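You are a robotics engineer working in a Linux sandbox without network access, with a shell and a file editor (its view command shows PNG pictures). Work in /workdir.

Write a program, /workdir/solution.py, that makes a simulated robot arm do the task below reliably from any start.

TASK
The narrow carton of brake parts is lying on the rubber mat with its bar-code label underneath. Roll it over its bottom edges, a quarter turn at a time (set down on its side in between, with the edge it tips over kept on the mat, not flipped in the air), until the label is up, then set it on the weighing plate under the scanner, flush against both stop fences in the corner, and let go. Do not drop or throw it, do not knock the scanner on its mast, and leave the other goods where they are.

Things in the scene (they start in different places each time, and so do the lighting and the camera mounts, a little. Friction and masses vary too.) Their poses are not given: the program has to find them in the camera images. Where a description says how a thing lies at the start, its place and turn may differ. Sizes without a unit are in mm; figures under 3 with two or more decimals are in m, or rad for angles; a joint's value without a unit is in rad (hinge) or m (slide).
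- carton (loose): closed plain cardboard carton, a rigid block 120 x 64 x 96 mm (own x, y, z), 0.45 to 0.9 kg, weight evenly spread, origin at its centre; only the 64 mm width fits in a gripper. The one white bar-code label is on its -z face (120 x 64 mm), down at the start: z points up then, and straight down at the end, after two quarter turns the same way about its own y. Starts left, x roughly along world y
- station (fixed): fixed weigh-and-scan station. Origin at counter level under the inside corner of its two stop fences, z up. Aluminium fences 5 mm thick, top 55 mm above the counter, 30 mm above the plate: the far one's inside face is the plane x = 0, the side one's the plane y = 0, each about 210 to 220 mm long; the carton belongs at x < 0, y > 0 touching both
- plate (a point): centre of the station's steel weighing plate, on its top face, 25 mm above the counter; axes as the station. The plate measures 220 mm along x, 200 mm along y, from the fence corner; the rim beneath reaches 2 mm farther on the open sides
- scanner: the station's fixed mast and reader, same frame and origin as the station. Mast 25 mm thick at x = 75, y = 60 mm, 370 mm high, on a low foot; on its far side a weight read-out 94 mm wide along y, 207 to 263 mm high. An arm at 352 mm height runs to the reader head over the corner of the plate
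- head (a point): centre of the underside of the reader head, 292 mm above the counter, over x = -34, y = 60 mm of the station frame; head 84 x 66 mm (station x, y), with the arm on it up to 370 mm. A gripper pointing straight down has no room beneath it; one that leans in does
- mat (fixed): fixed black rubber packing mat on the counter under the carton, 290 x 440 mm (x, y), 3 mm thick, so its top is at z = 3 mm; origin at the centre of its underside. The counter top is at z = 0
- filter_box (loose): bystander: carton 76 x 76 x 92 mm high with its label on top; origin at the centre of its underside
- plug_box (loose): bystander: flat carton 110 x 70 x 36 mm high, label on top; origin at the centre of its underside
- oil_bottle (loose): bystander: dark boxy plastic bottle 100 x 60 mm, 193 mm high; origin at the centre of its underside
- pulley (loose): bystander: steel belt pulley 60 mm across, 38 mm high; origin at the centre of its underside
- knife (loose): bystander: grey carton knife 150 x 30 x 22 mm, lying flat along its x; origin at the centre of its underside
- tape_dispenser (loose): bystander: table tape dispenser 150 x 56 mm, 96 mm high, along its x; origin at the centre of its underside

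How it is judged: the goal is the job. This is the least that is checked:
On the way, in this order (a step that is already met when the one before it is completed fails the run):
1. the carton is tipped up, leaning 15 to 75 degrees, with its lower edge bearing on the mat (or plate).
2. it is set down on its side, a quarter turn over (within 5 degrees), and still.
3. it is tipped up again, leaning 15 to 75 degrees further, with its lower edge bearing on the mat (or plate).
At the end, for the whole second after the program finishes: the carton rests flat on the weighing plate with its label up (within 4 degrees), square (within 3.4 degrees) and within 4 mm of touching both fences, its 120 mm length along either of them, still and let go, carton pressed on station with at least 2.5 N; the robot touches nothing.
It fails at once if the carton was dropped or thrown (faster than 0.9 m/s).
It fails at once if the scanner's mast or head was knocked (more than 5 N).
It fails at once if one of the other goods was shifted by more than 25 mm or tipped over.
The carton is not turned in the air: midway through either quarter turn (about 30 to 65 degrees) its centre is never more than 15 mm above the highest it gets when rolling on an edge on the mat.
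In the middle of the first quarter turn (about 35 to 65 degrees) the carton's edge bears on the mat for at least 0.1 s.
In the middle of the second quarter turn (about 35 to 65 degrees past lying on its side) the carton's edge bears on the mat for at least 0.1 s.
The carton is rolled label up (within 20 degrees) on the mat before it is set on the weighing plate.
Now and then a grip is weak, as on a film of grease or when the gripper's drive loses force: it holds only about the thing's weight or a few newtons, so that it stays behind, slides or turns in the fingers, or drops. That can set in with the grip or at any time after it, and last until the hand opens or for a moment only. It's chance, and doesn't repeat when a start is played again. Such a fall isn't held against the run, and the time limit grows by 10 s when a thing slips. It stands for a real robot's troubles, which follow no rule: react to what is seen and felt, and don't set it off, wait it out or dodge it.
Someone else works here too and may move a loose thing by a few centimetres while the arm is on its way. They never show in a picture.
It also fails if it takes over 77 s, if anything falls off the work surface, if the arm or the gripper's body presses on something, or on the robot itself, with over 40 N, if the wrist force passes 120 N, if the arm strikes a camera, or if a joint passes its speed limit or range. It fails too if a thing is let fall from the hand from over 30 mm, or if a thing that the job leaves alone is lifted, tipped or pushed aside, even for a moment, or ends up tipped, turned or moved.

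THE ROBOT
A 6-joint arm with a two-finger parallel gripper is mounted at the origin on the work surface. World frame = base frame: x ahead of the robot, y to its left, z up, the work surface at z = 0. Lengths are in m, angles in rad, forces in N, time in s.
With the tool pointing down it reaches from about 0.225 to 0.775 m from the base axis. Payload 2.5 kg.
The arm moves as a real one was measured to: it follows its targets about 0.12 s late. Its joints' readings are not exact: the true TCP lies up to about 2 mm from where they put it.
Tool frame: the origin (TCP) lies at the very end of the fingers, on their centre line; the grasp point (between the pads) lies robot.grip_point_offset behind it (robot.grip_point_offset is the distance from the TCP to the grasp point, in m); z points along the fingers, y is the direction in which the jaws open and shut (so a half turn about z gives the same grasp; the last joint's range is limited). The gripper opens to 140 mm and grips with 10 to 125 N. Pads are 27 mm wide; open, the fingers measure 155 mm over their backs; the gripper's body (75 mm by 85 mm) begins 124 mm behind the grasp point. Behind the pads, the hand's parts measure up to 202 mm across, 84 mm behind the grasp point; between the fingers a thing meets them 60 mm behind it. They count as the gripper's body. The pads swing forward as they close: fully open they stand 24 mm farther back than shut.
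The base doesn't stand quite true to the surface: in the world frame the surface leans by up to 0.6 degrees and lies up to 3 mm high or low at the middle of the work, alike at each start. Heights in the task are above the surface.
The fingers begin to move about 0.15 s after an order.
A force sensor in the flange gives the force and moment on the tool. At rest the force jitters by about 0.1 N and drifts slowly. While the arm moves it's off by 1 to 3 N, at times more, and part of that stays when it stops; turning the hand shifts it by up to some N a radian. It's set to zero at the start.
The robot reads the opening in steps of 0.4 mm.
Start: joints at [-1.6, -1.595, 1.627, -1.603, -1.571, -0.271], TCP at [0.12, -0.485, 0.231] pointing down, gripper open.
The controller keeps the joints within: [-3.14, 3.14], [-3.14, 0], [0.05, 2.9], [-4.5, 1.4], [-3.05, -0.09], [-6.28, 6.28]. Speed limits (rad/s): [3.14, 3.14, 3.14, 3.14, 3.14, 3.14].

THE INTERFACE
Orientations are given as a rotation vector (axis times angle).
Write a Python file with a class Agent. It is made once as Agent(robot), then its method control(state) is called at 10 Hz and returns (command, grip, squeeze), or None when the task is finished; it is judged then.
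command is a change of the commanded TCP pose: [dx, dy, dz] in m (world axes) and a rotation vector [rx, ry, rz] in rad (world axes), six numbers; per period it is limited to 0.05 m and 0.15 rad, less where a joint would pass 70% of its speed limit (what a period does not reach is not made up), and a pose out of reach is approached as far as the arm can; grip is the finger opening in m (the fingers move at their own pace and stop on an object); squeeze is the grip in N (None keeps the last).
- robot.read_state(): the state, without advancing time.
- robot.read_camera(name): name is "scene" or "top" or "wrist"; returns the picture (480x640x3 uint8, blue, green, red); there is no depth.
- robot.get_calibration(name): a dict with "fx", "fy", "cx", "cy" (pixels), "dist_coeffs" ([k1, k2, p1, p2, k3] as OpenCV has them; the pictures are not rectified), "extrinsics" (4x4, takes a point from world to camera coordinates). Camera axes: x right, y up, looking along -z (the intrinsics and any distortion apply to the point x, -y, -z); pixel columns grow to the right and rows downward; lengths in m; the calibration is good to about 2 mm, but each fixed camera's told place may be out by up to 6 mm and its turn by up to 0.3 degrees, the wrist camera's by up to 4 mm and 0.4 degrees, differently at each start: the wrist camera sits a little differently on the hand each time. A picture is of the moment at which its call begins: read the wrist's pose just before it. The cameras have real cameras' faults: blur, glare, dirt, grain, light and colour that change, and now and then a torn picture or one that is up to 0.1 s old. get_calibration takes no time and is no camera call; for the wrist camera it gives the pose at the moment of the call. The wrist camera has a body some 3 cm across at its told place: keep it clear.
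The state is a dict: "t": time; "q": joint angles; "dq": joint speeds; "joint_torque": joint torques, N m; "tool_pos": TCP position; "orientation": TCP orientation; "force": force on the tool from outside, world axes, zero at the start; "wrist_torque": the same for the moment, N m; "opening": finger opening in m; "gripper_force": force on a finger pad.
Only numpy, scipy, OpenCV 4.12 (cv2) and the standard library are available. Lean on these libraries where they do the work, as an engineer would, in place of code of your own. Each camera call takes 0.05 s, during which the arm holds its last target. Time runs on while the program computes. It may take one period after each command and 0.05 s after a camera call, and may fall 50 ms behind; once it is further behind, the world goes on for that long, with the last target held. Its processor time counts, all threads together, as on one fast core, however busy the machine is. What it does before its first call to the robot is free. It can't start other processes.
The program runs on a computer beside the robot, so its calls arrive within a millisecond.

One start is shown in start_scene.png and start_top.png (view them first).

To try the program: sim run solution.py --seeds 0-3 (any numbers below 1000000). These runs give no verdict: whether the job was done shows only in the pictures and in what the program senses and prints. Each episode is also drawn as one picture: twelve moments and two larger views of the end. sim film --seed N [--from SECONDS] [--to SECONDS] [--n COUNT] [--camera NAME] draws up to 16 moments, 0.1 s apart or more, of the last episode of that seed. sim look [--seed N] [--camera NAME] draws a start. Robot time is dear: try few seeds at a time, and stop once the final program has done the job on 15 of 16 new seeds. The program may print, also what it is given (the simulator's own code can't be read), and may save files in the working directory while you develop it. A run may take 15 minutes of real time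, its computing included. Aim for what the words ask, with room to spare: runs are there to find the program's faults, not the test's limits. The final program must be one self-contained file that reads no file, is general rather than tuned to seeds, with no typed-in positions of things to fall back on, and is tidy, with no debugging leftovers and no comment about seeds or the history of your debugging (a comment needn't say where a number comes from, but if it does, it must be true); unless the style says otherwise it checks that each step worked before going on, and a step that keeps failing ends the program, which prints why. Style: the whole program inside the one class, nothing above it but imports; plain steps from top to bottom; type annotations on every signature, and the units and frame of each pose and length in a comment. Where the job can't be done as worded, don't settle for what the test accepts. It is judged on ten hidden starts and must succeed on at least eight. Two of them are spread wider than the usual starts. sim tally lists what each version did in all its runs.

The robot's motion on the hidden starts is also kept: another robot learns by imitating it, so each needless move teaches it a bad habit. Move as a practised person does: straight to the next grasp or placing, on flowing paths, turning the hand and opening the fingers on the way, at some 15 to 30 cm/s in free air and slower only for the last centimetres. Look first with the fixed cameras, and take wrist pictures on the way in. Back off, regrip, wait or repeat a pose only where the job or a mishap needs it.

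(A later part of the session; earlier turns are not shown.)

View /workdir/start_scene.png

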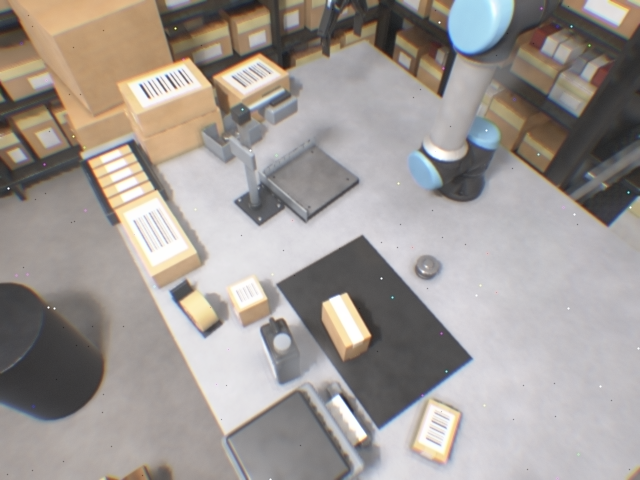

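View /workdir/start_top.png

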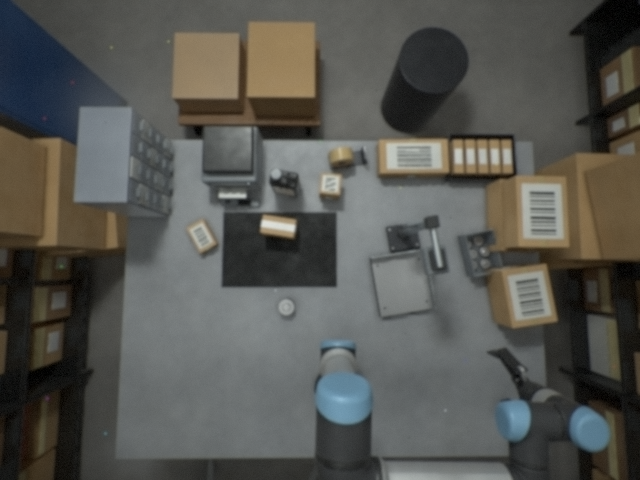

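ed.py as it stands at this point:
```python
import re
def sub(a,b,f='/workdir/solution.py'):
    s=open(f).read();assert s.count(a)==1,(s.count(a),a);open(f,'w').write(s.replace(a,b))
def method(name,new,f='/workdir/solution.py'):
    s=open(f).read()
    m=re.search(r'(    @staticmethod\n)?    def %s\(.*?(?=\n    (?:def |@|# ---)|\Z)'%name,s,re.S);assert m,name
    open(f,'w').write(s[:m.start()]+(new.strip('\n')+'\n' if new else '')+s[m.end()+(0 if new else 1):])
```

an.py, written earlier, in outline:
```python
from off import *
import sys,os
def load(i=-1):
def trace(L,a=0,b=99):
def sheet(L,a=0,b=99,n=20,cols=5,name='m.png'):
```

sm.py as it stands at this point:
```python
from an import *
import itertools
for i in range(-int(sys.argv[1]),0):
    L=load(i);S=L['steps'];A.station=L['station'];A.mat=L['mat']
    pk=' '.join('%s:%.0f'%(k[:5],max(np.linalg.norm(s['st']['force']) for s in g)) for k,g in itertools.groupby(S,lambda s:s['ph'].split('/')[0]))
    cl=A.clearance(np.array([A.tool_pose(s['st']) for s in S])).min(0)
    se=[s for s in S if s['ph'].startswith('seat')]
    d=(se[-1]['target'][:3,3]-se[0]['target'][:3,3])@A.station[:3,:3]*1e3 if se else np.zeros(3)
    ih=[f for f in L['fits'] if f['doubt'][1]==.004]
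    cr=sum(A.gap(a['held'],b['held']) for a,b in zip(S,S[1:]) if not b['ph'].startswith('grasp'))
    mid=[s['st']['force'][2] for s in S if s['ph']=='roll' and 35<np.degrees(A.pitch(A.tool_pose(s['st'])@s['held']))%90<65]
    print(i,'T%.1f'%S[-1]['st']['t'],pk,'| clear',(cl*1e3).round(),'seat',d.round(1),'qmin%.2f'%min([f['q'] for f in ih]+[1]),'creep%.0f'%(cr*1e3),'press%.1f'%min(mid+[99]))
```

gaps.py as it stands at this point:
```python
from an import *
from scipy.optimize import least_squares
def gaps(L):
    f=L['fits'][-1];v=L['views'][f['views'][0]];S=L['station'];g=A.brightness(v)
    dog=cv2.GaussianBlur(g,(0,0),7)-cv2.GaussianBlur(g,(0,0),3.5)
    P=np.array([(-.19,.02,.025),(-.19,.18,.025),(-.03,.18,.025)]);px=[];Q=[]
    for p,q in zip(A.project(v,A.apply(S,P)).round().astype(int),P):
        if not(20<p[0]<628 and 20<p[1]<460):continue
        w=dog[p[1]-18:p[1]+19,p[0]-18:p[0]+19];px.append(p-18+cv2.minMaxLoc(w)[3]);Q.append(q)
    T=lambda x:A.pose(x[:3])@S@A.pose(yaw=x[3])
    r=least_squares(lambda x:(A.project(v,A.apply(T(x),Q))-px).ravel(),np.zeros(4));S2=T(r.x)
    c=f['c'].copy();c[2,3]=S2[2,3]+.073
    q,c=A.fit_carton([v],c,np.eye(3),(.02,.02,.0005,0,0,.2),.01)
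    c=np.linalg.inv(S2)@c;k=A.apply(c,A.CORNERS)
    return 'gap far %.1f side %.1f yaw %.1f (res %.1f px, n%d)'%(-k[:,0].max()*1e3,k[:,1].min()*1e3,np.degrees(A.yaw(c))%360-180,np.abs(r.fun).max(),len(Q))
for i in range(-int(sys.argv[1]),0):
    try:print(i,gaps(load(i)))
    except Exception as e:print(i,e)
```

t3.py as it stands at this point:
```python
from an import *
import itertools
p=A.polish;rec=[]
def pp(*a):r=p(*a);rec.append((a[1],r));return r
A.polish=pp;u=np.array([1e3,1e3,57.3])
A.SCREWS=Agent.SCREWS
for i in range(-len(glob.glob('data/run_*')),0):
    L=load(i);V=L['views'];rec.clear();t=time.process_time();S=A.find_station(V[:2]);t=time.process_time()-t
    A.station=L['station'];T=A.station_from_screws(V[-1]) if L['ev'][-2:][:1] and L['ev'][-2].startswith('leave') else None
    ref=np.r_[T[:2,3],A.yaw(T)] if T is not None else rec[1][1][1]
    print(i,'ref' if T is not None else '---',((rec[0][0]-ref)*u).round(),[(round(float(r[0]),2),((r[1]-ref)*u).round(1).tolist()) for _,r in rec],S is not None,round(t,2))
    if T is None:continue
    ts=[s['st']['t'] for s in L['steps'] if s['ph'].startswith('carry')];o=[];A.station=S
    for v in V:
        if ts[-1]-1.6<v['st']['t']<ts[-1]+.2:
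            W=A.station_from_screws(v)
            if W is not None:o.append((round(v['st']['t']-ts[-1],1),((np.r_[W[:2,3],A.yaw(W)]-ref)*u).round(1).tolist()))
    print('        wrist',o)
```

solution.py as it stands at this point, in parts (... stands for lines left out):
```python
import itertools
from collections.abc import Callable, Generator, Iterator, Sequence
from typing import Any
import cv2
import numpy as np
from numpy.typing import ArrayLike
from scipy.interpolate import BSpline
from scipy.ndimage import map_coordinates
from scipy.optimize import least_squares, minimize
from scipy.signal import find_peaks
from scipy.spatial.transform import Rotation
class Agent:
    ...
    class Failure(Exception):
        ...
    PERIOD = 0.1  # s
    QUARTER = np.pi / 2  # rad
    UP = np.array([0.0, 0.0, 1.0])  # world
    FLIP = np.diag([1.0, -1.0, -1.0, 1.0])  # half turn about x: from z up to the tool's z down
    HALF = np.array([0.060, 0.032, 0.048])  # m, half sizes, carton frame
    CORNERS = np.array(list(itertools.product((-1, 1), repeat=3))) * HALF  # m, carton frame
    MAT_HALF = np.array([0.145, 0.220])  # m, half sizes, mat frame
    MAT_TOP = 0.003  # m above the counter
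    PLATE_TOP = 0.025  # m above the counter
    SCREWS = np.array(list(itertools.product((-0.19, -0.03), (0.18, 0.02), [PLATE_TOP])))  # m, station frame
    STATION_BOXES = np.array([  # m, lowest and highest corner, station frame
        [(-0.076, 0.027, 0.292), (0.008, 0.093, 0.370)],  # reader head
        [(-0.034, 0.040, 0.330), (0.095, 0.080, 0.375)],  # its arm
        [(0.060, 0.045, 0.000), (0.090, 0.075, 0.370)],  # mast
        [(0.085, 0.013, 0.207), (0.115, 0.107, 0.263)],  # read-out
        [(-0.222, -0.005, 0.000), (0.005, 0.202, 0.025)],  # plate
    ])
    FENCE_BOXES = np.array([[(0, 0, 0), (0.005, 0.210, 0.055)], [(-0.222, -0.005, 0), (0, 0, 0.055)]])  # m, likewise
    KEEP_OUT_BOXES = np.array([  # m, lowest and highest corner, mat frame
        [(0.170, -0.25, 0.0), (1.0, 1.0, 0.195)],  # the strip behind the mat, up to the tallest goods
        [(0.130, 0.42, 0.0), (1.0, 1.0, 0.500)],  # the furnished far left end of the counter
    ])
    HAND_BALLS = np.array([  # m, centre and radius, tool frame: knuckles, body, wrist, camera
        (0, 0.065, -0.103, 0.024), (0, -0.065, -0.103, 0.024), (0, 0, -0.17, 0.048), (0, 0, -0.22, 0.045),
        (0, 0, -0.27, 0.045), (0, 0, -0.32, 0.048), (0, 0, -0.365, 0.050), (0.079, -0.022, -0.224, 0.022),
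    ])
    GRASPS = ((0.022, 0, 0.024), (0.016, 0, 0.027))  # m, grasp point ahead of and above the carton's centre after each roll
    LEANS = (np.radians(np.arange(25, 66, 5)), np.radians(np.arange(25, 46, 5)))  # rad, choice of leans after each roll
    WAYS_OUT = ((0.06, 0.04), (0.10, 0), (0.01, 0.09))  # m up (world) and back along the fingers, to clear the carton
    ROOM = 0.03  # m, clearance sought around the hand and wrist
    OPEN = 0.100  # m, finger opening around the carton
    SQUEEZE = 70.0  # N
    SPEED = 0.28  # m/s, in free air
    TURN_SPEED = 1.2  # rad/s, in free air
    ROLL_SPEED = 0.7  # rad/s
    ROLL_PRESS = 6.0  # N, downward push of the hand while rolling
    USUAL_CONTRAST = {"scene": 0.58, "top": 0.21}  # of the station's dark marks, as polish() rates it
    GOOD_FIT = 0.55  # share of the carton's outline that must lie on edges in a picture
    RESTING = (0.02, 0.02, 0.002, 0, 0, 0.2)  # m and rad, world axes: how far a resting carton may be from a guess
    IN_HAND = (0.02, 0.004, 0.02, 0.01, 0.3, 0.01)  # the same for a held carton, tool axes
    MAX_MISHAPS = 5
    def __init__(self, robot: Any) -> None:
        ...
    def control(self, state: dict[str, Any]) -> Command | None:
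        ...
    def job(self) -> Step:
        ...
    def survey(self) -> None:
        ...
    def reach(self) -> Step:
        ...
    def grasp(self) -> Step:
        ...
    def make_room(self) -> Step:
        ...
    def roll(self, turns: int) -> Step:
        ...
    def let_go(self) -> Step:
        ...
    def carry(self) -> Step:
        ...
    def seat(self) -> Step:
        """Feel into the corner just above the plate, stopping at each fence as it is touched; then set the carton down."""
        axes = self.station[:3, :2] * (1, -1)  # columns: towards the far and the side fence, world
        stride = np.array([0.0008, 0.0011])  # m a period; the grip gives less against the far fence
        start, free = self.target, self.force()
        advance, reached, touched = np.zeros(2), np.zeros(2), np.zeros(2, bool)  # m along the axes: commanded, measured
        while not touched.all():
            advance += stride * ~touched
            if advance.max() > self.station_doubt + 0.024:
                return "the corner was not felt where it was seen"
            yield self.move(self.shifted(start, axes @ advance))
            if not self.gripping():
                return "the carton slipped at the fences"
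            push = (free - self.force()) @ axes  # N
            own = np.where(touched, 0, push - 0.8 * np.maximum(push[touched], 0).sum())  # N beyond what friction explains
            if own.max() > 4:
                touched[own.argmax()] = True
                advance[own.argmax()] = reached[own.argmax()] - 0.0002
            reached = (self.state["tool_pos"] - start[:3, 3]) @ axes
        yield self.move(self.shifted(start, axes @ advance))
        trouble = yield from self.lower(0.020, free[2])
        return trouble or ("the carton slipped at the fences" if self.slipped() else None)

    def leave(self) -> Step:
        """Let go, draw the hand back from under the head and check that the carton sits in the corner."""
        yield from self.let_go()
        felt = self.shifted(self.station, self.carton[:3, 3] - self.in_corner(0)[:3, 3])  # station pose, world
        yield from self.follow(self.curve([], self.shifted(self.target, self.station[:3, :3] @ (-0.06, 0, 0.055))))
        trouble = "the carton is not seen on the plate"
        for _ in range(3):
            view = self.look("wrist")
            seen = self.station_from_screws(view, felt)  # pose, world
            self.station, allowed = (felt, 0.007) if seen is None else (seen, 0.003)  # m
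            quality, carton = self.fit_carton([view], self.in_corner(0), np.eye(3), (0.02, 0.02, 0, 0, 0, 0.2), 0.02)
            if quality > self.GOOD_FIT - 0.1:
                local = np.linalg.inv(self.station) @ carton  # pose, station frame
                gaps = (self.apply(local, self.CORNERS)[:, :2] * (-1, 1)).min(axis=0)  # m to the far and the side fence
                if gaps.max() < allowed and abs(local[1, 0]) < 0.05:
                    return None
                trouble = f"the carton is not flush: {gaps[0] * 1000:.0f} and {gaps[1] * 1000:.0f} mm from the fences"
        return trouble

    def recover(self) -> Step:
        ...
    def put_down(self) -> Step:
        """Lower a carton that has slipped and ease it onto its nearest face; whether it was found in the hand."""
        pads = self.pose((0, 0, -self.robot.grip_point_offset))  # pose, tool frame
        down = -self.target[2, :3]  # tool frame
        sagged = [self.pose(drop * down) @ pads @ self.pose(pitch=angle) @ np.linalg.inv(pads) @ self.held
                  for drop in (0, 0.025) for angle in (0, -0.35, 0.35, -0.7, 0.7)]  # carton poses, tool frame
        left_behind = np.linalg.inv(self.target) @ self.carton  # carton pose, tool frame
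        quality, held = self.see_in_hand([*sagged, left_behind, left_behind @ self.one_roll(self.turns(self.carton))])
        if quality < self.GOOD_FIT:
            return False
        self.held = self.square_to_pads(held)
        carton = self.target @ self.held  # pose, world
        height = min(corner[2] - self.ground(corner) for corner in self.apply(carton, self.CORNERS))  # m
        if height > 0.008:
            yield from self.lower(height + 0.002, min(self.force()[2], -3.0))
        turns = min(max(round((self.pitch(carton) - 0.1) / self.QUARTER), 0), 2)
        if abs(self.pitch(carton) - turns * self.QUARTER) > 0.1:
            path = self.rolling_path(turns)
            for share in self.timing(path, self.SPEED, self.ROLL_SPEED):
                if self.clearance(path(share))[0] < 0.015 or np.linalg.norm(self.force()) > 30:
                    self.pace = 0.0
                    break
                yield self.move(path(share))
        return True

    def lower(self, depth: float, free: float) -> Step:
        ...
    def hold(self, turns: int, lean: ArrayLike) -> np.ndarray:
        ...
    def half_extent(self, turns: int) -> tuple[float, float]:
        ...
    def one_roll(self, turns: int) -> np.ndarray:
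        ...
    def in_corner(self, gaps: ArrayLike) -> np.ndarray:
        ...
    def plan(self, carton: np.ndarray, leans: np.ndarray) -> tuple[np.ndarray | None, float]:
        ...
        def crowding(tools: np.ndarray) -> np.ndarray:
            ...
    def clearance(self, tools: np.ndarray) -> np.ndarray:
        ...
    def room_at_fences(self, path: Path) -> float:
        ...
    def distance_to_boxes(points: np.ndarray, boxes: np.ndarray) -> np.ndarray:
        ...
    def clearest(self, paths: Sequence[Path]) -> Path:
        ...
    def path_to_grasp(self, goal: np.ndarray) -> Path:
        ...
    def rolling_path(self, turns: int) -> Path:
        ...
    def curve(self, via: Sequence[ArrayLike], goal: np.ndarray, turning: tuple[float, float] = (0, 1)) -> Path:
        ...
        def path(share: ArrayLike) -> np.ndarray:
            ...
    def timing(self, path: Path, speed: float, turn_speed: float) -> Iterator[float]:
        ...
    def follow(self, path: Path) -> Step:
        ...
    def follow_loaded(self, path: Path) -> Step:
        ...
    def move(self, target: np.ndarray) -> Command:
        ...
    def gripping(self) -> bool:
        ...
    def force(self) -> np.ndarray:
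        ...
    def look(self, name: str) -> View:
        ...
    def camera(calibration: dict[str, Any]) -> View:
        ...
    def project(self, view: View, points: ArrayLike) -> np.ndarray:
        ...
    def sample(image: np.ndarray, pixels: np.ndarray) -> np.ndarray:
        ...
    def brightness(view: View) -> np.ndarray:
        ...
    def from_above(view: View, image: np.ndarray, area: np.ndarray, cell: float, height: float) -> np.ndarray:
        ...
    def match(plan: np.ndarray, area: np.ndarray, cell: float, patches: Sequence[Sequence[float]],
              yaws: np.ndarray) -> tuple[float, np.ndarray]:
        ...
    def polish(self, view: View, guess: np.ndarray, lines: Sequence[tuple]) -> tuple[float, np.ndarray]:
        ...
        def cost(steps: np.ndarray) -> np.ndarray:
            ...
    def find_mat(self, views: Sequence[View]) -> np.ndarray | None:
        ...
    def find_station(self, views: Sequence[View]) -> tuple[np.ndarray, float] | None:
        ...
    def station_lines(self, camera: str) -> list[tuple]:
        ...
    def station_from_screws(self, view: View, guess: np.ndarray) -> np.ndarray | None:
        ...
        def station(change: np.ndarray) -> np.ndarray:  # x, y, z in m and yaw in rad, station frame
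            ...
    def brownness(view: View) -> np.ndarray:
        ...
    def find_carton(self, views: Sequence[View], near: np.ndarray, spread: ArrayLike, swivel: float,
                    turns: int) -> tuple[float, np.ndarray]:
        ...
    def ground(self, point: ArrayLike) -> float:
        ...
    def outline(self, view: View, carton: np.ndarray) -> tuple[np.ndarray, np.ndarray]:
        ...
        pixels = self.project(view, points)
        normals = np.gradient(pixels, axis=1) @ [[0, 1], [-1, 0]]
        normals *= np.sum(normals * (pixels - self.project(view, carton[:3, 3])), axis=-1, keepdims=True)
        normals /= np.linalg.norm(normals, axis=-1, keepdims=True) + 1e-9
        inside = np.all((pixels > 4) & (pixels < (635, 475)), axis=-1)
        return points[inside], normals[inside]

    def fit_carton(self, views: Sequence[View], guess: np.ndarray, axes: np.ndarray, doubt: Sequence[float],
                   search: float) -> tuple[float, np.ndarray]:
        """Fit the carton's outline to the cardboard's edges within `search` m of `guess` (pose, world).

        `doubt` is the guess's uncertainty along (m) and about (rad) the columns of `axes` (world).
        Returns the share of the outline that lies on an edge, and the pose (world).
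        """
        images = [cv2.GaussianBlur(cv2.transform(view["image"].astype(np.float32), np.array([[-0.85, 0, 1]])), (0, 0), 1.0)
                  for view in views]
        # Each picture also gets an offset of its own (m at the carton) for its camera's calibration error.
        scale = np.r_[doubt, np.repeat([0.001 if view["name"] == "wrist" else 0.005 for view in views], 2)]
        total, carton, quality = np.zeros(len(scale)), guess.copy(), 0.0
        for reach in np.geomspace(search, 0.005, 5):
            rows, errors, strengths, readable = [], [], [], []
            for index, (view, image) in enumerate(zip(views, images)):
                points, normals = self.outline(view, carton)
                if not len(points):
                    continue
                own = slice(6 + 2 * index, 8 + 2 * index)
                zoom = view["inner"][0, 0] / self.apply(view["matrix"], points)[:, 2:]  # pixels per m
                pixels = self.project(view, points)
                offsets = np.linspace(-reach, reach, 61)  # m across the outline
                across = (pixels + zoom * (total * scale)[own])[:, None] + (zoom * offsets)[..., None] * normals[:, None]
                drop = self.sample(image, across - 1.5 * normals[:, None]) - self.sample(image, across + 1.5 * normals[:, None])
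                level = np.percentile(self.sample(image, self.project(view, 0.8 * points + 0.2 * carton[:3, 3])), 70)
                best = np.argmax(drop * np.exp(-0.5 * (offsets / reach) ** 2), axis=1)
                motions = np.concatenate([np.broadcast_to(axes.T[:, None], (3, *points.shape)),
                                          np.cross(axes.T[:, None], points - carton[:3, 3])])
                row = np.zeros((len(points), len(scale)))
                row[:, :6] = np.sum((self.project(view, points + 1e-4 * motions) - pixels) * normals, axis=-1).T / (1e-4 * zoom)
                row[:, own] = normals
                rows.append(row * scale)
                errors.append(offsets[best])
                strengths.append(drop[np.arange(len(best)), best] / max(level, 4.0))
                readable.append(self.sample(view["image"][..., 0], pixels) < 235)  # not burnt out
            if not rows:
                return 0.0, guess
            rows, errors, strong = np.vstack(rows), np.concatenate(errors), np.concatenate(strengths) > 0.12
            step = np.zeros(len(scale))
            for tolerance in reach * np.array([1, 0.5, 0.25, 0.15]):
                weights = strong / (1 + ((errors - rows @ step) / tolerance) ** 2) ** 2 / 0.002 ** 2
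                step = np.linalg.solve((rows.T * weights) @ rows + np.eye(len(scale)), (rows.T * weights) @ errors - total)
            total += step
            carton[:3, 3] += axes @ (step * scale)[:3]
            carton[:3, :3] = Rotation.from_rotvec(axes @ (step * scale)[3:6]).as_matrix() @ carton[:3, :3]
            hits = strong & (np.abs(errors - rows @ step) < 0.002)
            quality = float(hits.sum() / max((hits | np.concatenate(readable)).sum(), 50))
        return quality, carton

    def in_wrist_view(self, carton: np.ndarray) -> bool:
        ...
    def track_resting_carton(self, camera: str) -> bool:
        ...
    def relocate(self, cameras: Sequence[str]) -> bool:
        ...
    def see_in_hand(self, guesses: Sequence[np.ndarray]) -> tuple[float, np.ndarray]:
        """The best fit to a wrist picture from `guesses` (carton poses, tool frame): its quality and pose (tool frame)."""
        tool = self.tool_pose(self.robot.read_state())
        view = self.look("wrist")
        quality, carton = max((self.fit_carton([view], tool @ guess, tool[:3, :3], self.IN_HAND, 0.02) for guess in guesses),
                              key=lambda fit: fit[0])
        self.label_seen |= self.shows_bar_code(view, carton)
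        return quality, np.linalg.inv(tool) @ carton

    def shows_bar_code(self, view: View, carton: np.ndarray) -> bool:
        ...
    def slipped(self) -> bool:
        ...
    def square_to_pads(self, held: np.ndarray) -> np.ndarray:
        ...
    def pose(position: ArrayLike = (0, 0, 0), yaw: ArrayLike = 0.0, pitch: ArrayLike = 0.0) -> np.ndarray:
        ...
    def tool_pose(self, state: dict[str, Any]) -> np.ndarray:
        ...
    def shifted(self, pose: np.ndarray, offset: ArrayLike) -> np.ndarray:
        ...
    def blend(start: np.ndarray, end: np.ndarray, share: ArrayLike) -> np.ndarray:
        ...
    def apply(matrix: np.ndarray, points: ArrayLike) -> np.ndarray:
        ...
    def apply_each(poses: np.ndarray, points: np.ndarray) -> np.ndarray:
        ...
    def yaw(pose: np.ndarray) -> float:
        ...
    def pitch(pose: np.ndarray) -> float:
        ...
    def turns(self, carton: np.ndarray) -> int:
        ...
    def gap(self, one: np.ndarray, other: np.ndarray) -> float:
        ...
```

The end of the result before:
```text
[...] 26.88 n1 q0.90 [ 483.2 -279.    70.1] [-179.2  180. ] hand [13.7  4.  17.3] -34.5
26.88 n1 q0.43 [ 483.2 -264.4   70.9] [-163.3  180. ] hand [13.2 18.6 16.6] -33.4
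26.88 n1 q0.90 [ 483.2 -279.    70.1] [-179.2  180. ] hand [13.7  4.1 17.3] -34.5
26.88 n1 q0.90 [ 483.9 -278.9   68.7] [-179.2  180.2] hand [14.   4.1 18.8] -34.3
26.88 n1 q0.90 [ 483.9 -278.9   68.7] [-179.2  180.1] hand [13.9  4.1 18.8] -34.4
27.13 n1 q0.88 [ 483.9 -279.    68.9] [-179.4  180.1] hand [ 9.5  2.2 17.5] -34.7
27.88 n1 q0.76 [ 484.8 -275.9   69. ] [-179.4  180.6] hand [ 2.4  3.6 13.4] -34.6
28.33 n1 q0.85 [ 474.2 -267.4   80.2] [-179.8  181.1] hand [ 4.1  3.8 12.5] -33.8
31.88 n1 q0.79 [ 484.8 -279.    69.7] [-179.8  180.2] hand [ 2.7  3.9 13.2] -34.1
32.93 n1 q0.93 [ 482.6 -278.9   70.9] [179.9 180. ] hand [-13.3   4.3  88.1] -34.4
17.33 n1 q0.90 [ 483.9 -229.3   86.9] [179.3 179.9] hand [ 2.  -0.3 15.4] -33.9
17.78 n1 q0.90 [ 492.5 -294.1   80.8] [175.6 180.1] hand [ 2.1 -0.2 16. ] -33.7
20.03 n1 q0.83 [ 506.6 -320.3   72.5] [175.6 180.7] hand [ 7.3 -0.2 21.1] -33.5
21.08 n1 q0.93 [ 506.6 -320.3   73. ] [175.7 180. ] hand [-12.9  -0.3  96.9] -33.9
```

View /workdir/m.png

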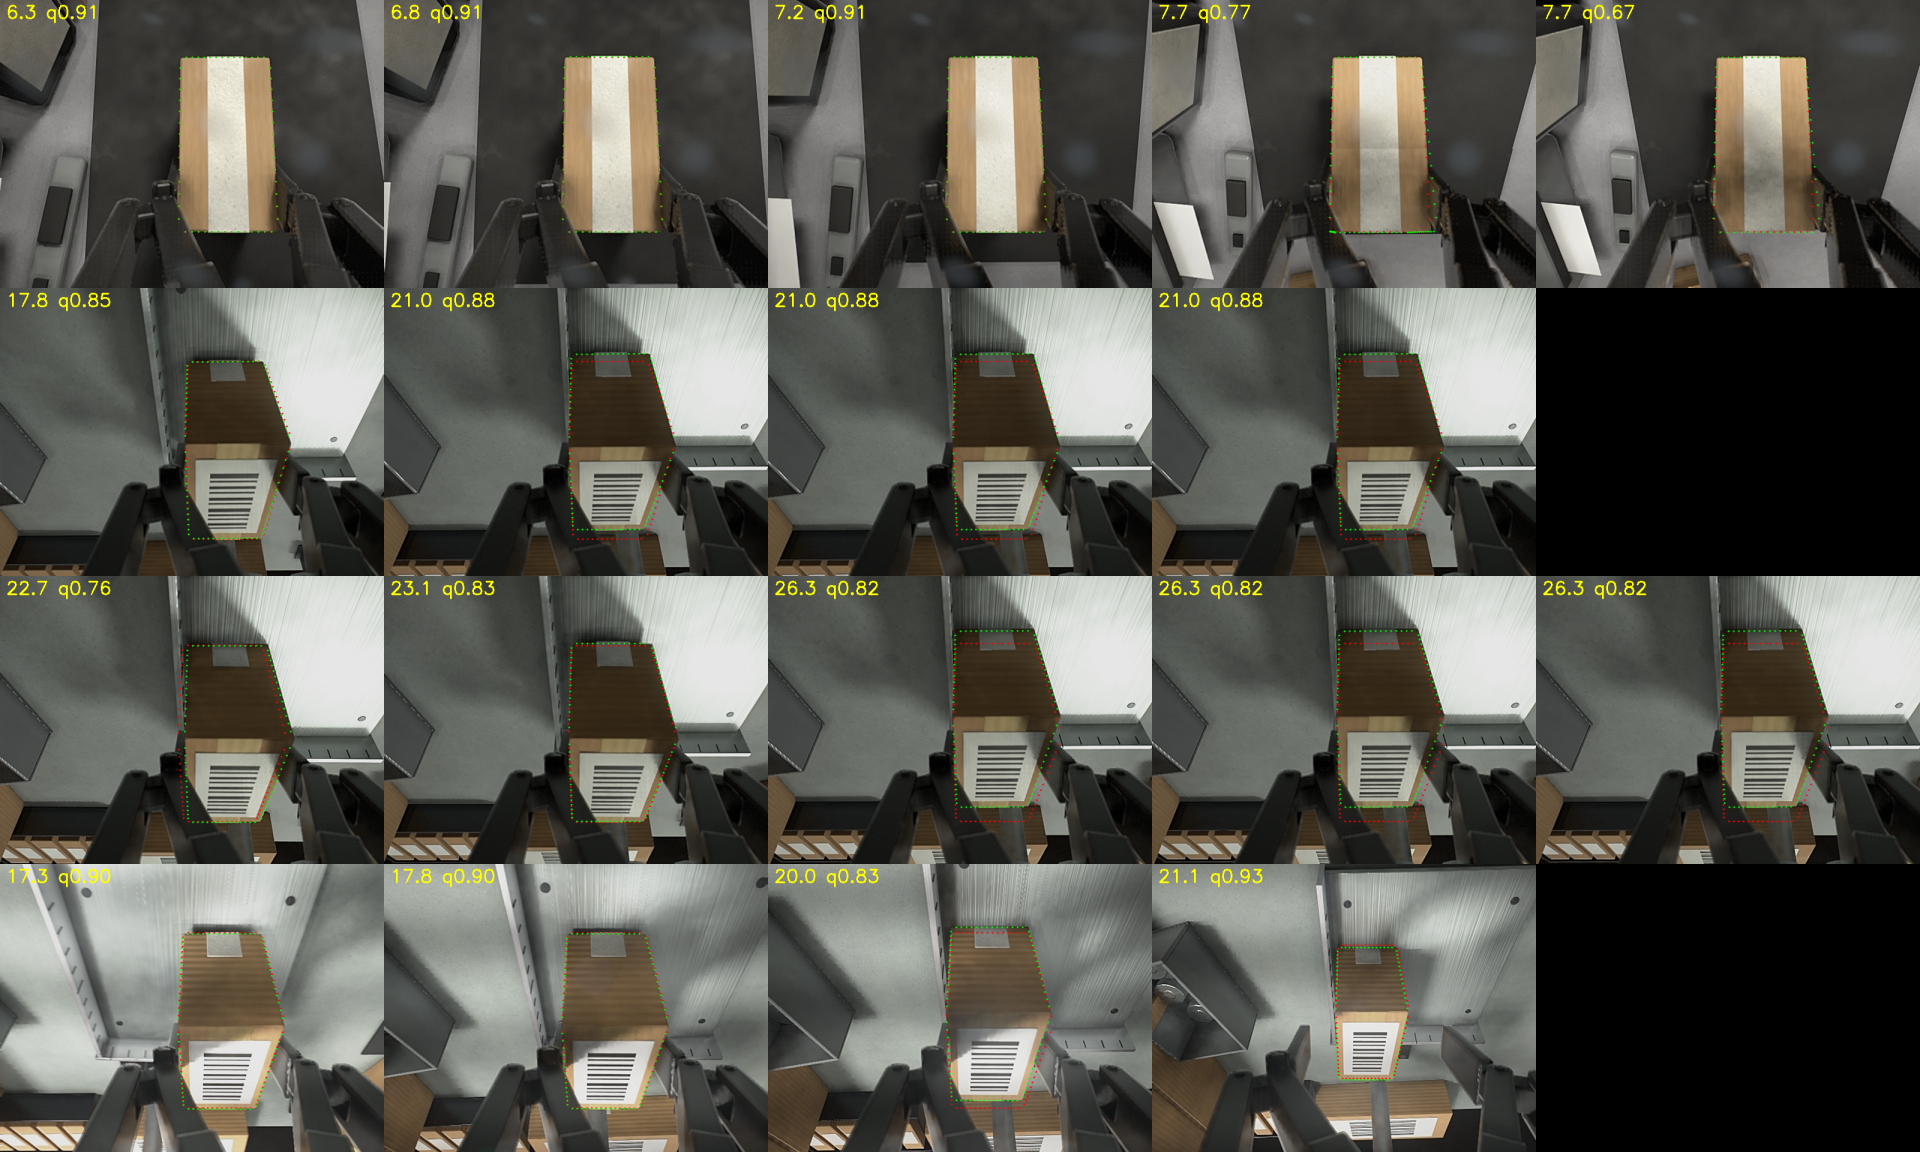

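```bash
cd /workdir; python3 an.py 220361319 t 22.5 26.4;python3 an.py 220361319 t 31.5 32.3
```

```text
22.58 grasp              [ 479.3 -278.9   80.4] [ 0.1 -0.7  0.4] lean35 F [-1.8 -8.7  4.7] o65.3 g1 c0
22.68 carry/follow_loade [ 479.3 -278.8   85.3] [ 0.1 -0.7 -4.2] lean35 F [-16.7  -2.   18. ] o62.7 g67 c47
22.83 carry/follow_loade [ 477.9 -277.5   94.3] [  1.2  -1.7 -12.8] lean35 F [-1.1 -3.9 -5.3] o62.3 g71 c0
22.93 carry/follow_loade [ 470.4 -270.4   94.2] [ 8.  -7.8 -9.6] lean35 F [-1.3 -4.1 -7.8] o62.3 g71 c0
23.03 carry/follow_loade [ 464.9 -266.1   93.8] [ 11.5 -10.4  -2.8] lean35 F [ 0.4 -5.3 -5.5] o62.3 g71 c1
23.13 carry/follow_loade [ 465.6 -268.7   92.9] [ 5.2 -2.5 -0.1] lean35 F [-0.8 -3.5 -7.1] o62.3 g71 c24
23.28 carry/follow_loade [ 466.5 -269.4   92.8] [-1.2  2.6 -0.1] lean35 F [-1.5 -3.1 -6.8] o62.3 g71 c0
23.38 seat               [ 467.3 -270.5   92.8] [-2.1  2.6 -0.6] lean35 F [-0.8 -4.1 -6.2] o62.3 g71 c0
23.48 seat               [ 468.1 -271.6   92.8] [-2.2  2.6 -0.8] lean34 F [-1.2 -4.4 -6.4] o62.3 g71 c0
23.58 seat               [ 468.9 -272.7   92.8] [-2.   2.7 -0.7] lean34 F [-0.2 -5.1 -3.5] o62.3 g71 c1
23.68 seat               [ 469.7 -273.8   92.8] [-1.8  2.6 -0.3] lean34 F [-3.1 -2.8 -0.3] o61.5 g70 c0
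23.78 seat               [ 470.5 -274.9   92.8] [-1.9  2.6 -0.3] lean34 F [-2.8 -2.3 -0.2] o61.5 g70 c3
23.88 seat               [ 471.3 -276.    92.8] [-1.8  2.6 -0.3] lean34 F [-3.1 -2.3 -0.4] o61.5 g70 c1
23.98 seat               [ 472.1 -277.1   92.8] [-1.9  2.6 -0.3] lean34 F [-2.6 -2.  -0.6] o61.5 g70 c0
24.08 seat               [ 472.9 -278.2   92.8] [-1.8  2.6 -0.3] lean34 F [-2.6 -2.3 -0.6] o61.5 g70 c0
24.18 seat               [ 473.7 -279.3   92.8] [-1.9  2.6 -0.3] lean34 F [-2.4 -2.3 -0.5] o61.5 g70 c1
24.28 seat               [ 474.5 -280.4   92.8] [-1.9  2.6 -0.3] lean34 F [-1.9 -2.3 -0.2] o61.5 g70 c1
24.38 seat               [ 475.3 -281.5   92.8] [-1.9  2.6 -0.3] lean34 F [-2.1 -3.  -0.6] o61.5 g70 c0
24.48 seat               [ 476.1 -282.6   92.8] [-1.9  2.6 -0.3] lean34 F [-2.1 -2.7 -0.4] o61.5 g70 c1
24.58 seat               [ 476.9 -283.7   92.8] [-1.9  2.6 -0.3] lean34 F [-1.8 -2.5 -0.7] o61.5 g70 c0
24.68 seat               [ 477.7 -284.8   92.8] [-1.9  2.6 -0.3] lean34 F [-2.5 -2.1 -0.5] o61.5 g70 c1
24.78 seat               [ 478.5 -285.9   92.8] [-1.9  2.6 -0.3] lean34 F [-2.6 -1.9 -0.8] o61.5 g70 c0
24.88 seat               [ 479.3 -283.1   92.8] [-1.8 -1.1 -0.3] lean34 F [-6.3  2.1  3.5] o61.5 g71 c0
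24.98 seat               [ 480.1 -283.1   92.8] [-1.7 -1.3 -0.3] lean34 F [-6.5  1.5  3.6] o61.5 g71 c0
25.08 seat               [ 480.9 -283.1   92.8] [-1.9 -0.6 -0.3] lean34 F [-2.9 -4.9 -0.8] o61.5 g70 c0
25.18 seat               [ 481.7 -283.1   92.8] [-1.9 -0.2 -0.2] lean34 F [-3.8 -4.6 -0.8] o61.5 g70 c1
25.28 seat               [ 482.5 -283.1   92.8] [-1.9 -0.1 -0.3] lean34 F [-3.8 -4.4  0.1] o61.5 g70 c3
25.38 seat               [ 483.3 -283.1   92.8] [-1.9 -0.  -0.2] lean34 F [-4.2 -4.3  0.6] o61.5 g70 c0
25.48 seat               [ 484.1 -283.1   92.8] [-1.9 -0.  -0.2] lean34 F [-4.3 -4.  -0. ] o61.5 g70 c0
25.58 seat               [ 484.9 -283.1   92.8] [-1.9 -0.  -0.3] lean34 F [-4.1 -4.   0.4] o61.5 g70 c0
25.68 seat               [ 485.7 -283.1   92.8] [-1.9  0.  -0.3] lean34 F [-4.  -4.3  0. ] o61.5 g70 c0
25.78 seat               [ 486.5 -283.1   92.8] [-1.9 -0.  -0.2] lean34 F [-3.7 -4.3  0.3] o61.5 g70 c0
25.88 seat               [ 484.4 -283.1   92.8] [ 1.  -0.1 -0.1] lean34 F [-6.6 -3.1  4.5] o61.5 g71 c2
25.98 seat/lower         [ 484.4 -283.1   91.8] [ 1.3 -0.1  1. ] lean34 F [-0.4 -5.2 -0.3] o61.5 g70 c0
26.08 seat/lower         [ 484.4 -283.1   90.8] [ 0.7 -0.   2. ] lean34 F [ 1.5 -4.7  1.6] o61.5 g71 c1
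26.18 seat/lower         [ 484.4 -283.1   91.8] [ 0.6 -0.1  0.7] lean35 F [-3.3 -0.9 10.2] o61.5 g72 c0
26.28 recover            [ 484.7 -283.1   92.1] [ 0.3 -0.   0. ] lean35 F [-1.7 -1.3  9.9] o61.5 g73 c115
31.58 seat/lower         [ 479.9 -283.    82.8] [-0.5  0.4  1.2] lean34 F [-0.5 -3.9 -6.5] o62.3 g72 c0
31.68 seat/lower         [ 479.9 -283.    81.8] [-0.5  0.4  1.2] lean34 F [-1.  -4.3 -6.3] o62.3 g72 c0
31.78 seat/lower         [ 479.9 -283.    82.8] [-0.4  0.2 -0.4] lean34 F [-8.9 -1.6  3.6] o62.3 g72 c2
31.88 leave/let_go       [ 479.9 -283.    82.8] [-0.3  0.  -0.6] lean34 F [-16.6   1.3  11. ] o62.3 g73 c29
32.03 leave/let_go       [ 479.9 -283.    82.8] [-0.3  0.1 -0.4] lean34 F [-5.9 -2.4  0.1] o62.3 g72 c0
32.13 leave/follow       [ 475.3 -283.    87. ] [ 4.4  0.1 -4.4] lean34 F [-0.5 -4.2  1.2] o72.4 g0 c3
32.23 leave/follow       [ 466.3 -283.    95.3] [ 12.8   0.1 -11.9] lean34 F [-0.3 -3.5  0.1] o97.4 g0 c0
```

```bash
cd /workdir; python3 - <<'E'
from ed import *
sub("""        return trouble or ("the carton slipped at the fences" if self.slipped() else None)
""","""        if not trouble and self.slipped() and not (yield from self.put_down()):
            return "the carton slipped at the fences"
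        return trouble
""")
sub("""            own = np.where(touched, 0, push - 0.8 * np.maximum(push[touched], 0).sum())  # N beyond what friction explains
""","""            friction = 0.8 * np.maximum(push[touched], 0).sum() + 0.3 * max(self.force()[2] - free[2], 0)  # N
            own = np.where(touched, 0, push - friction)  # N
""")
sub("""            self.station, allowed = (felt, 0.007) if seen is None else (seen, 0.003)  # m
""","""            seen = self.station_from_screws(view, self.station) if seen is None else seen
            self.station, allowed = (felt, 0.007) if seen is None else (seen, 0.003)  # m
""")
sub("""        left_behind = np.linalg.inv(self.target) @ self.carton  # carton pose, tool frame
        quality, held = self.see_in_hand([*sagged, left_behind, left_behind @ self.one_roll(self.turns(self.carton))])
""","""        resting = [np.linalg.inv(self.target) @ self.carton]  # carton poses, tool frame: left behind, or fallen forwards
        if self.turns(self.carton) < 2:
            resting.append(resting[0] @ self.one_roll(self.turns(self.carton)))
        quality, held = self.see_in_hand(sagged + resting)
""")
sub("""        quality, carton = max((self.fit_carton([view], tool @ guess, tool[:3, :3], self.IN_HAND, 0.02) for guess in guesses),
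                              key=lambda fit: fit[0])
""","""        quality, carton = self.fit_carton([view], tool @ guesses[0], tool[:3, :3], np.divide(self.IN_HAND, 4), 0.004)
        if quality < 0.75:  # search wider, but mind that the pads mirror the cardboard and so offer false edges
            other = max((self.fit_carton([view], tool @ guess, tool[:3, :3], self.IN_HAND, 0.02) for guess in guesses),
                        key=lambda fit: fit[0])
            quality, carton = other if other[0] > quality + 0.08 else (quality, carton)
""")
sub("np.geomspace(search, 0.005, 5)","np.geomspace(search, 0.004, 5)")
sub("doubt: Sequence[float],","doubt: ArrayLike,")
sub("st['t'] - s.t0 >= dt:","(st['t'] - s.t0 >= dt if dt > 0 else (np.linalg.inv(s.station) @ s.tool_pose(st) @ s.held)[1, 3] < -dt):",'inj.txt')
E
cat > t5.py <<'E'
from an import *
for i in range(-len(glob.glob('data/run_*')),0):
    L=load(i);o=[];qs=[];mx=[0,0];S=L['steps'];ts=np.array([s['st']['t'] for s in S]);done=set()
    for f in L['fits']:
        if f['doubt'][3]==0 or f['views'][0] in done:continue
        done.add(f['views'][0]);v=L['views'][f['views'][0]];k=np.argmin(abs(ts-f['t']));ph=S[k-1]['ph']
        if ph.startswith('rec'):continue
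        A.look=lambda n:v;A.robot.read_state=lambda:v['st']
        if ph=='grasp':q,first=A.see_in_hand([S[k]['held']]);last=first;qs.append(q);continue
        q,h=A.see_in_hand([last]);c=np.linalg.inv(first)@h;sl,tu=np.linalg.norm(c[:3,3])*1e3,np.degrees(R.from_matrix(c[:3,:3]).magnitude())
        if q<.4 or sl>10 or tu>5.1:o.append((round(f['t'],1),round(q,2),round(sl),round(tu)))
        else:
            qs.append(q);mx=np.maximum(mx,(sl,tu))
            if q>.55 and A.gap(h,last)>.0025:last=h
    if qs:print(i,round(min(qs),2),np.round(mx,1),o)
E
python3 t5.py
. ./inj.sh; inj "[('carry',1,-.26,.4,.072),('carry',1,-.24,.4,.072),('carry',1,-.285,9,.0652),('roll',1,1.75,.25,.068)]" 18-21; python3 sm.py 4;python3 gaps.py 4
```

```text
-24 0.68 [3.2 1.3] []
-23 0.69 [2.3 1.4] []
-22 0.63 [6.  2.6] []
-21 0.55 [2.6 1.1] []
-20 0.69 [0.7 0.4] []
-19 0.77 [0.5 0.4] []
-18 0.75 [1.2 0.5] []
-17 0.73 [0.6 0.7] []
-16 0.7 [1.3 0.9] []
-15 0.7 [3.4 0.8] []
-14 0.71 [1.3 0.9] []
-13 0.75 [1.4 1.1] []
-12 0.58 [2.1 1.2] []
-11 0.7 [3.1 2.4] []
-10 0.7 [1.1 0.8] []
-9 0.75 [1.7 0.6] []
-7 0.56 [1.5 0.7] [(13.3, 0.61, 12, 20), (13.3, 0.63, 13, 20), (13.3, 0.57, 16, 20)]
-6 0.62 [5.2 1.1] []
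-5 0.75 [2.9 2.7] [(7.8, 0.8, 25, 16), (7.8, 0.29, 31, 31), (7.8, 0.29, 30, 9)]
-4 0.47 [7.9 1.2] []
-3 0.75 [3.2 1.1] [(13.1, 0.7, 25, 21), (13.1, 0.35, 21, 11), (13.1, 0.33, 23, 9)]
-2 0.56 [5.8 2.1] [(22.4, 0.39, 29, 14), (22.4, 0.43, 21, 0), (22.4, 0.26, 10, 2)]
-1 0.71 [5.2 4.6] [(21.0, 0.88, 6, 5), (21.0, 0.88, 6, 5), (26.3, 0.82, 14, 1), (26.3, 0.82, 14, 1), (26.3, 0.82, 14, 1)]
seed 18: ran (25.17 s, 1.57 s of it while the program computed)
  peaks (forces smoothed over 0.04 s; joint_speed as a share of its limit): {'wrist_N': 31.34, 'joint_speed': 0.46}; upsets: ['carton was moved 35 mm at 4.3 s']
  printed:
    scenario ('roll', 1, 1.75, 0.25, 0.068)
    inject at 9.2
    Mishap at 9.6 s: the carton slipped while rolling
    Done at 23.7 s: the carton is label up in the corner.
    /workdir/data/run_220863302.pkl reach@0.0 grasp@6.0 make_room@6.4 roll@7.4 recover@9.6 reach@11.0 grasp@13.1 roll@13.5 carry@16.6 seat@19.7 leave@22.7 @23.7
seed 19: ran (37.88 s, 0.53 s of it while the program computed)
  peaks (forces smoothed over 0.04 s; joint_speed as a share of its limit): {'wrist_N': 46.29, 'joint_speed': 0.45}
  printed:
    scenario ('carry', 1, -0.285, 9, 0.0652)
    inject at 16.9
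    Mishap at 17.2 s: the carton slipped while carried
    Mishap at 24.4 s: the carton jammed while rolling
    Done at 36.5 s: the carton is label up in the corner.
    /workdir/data/run_220906637.pkl reach@0.0 grasp@4.6 make_room@5.0 roll@6.3 let_go@9.4 reach@9.6 grasp@12.1 roll@12.5 carry@15.6 recover@17.2 reach@17.9 grasp@19.8 make_room@20.1 roll@22.8 recover@24.4 reach@26.3 grasp@28.2 carry@28.6 seat@32.1 leave@35.5 @36.5
seed 20: ran (28.26 s, 0.81 s of it while the program computed)
  peaks (forces smoothed over 0.04 s; joint_speed as a share of its limit): {'wrist_N': 19.48, 'joint_speed': 0.38}; upsets: ['carton was moved 26 mm at 3.1 s']
  printed:
    scenario ('carry', 1, -0.26, 0.4, 0.072)
    inject at 17.2
    Mishap at 17.6 s: the carton slipped while carried
    Done at 26.9 s: the carton is label up in the corner.
    /workdir/data/run_220867480.pkl reach@0.0 grasp@5.0 make_room@5.4 roll@6.4 let_go@9.5 reach@9.8 grasp@12.2 roll@12.6 carry@15.7 recover@17.6 reach@19.0 grasp@20.6 carry@21.0 seat@22.5 leave@25.9 @26.9
seed 21: ran (27.16 s, 0.41 s of it while the program computed)
  peaks (forces smoothed over 0.04 s; joint_speed as a share of its limit): {'wrist_N': 17.61, 'joint_speed': 0.5}
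  printed:
    scenario ('carry', 1, -0.24, 0.4, 0.072)
    inject at 16.7
    Mishap at 17.1 s: the carton slipped while carried
    Done at 25.8 s: the carton is label up in the corner.
    /workdir/data/run_220863360.pkl reach@0.0 grasp@4.4 make_room@4.8 roll@5.6 let_go@8.7 reach@9.0 grasp@11.2 roll@11.6 carry@14.8 recover@17.1 reach@18.5 grasp@20.0 carry@20.4 seat@21.7 leave@24.8 @25.8
seed 18 drawn, picture: /workdir/pics/film_66_18.png
seed 19 drawn, picture: /workdir/pics/film_66_19.png
seed 20 drawn, picture: /workdir/pics/film_66_20.png
seed 21 drawn, picture: /workdir/pics/film_66_21.png
4 run
-4 T23.7 reach:4 grasp:6 make_:9 roll:13 recov:30 reach:3 grasp:2 roll:16 carry:11 seat:13 leave:8 :5 | clear [ 47. 100. 147.] seat [ 11.8 -18.8  -6. ] qmin0.30 creep351 press-0.1
-3 T25.8 reach:3 grasp:7 make_:5 roll:8 let_g:10 reach:2 grasp:2 roll:11 carry:10 recov:17 reach:3 grasp:3 carry:7 seat:12 leave:17 :2 | clear [ 50. 160. 177.] seat [ 11.1 -13.8 -10. ] qmin0.60 creep302 press3.6
-2 T26.9 reach:4 grasp:3 make_:10 roll:14 let_g:10 reach:5 grasp:4 roll:12 carry:10 recov:24 reach:6 grasp:5 carry:8 seat:12 leave:19 :5 | clear [ 44.  99. 170.] seat [14.4 -8.2 -9. ] qmin0.56 creep300 press5.0
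-1 T36.5 reach:2 grasp:14 make_:7 roll:10 let_g:10 reach:2 grasp:10 roll:9 carry:9 recov:10 reach:3 grasp:4 make_:16 roll:43 recov:46 reach:2 grasp:14 carry:7 seat:13 leave:11 :1 | clear [ 32.  42. 121.] seat [ 12.3 -18.4 -10. ] qmin0.26 creep479 press4.0
-4 gap far -0.5 side -0.1 yaw -0.5 (res 0.0 px, n2)
-3 gap far -2.6 side 0.2 yaw -0.5 (res 0.0 px, n2)
-2 gap far -0.3 side 0.1 yaw -0.6 (res 0.0 px, n2)
-1 gap far 0.8 side -1.6 yaw 0.9 (res 0.0 px, n2)
```

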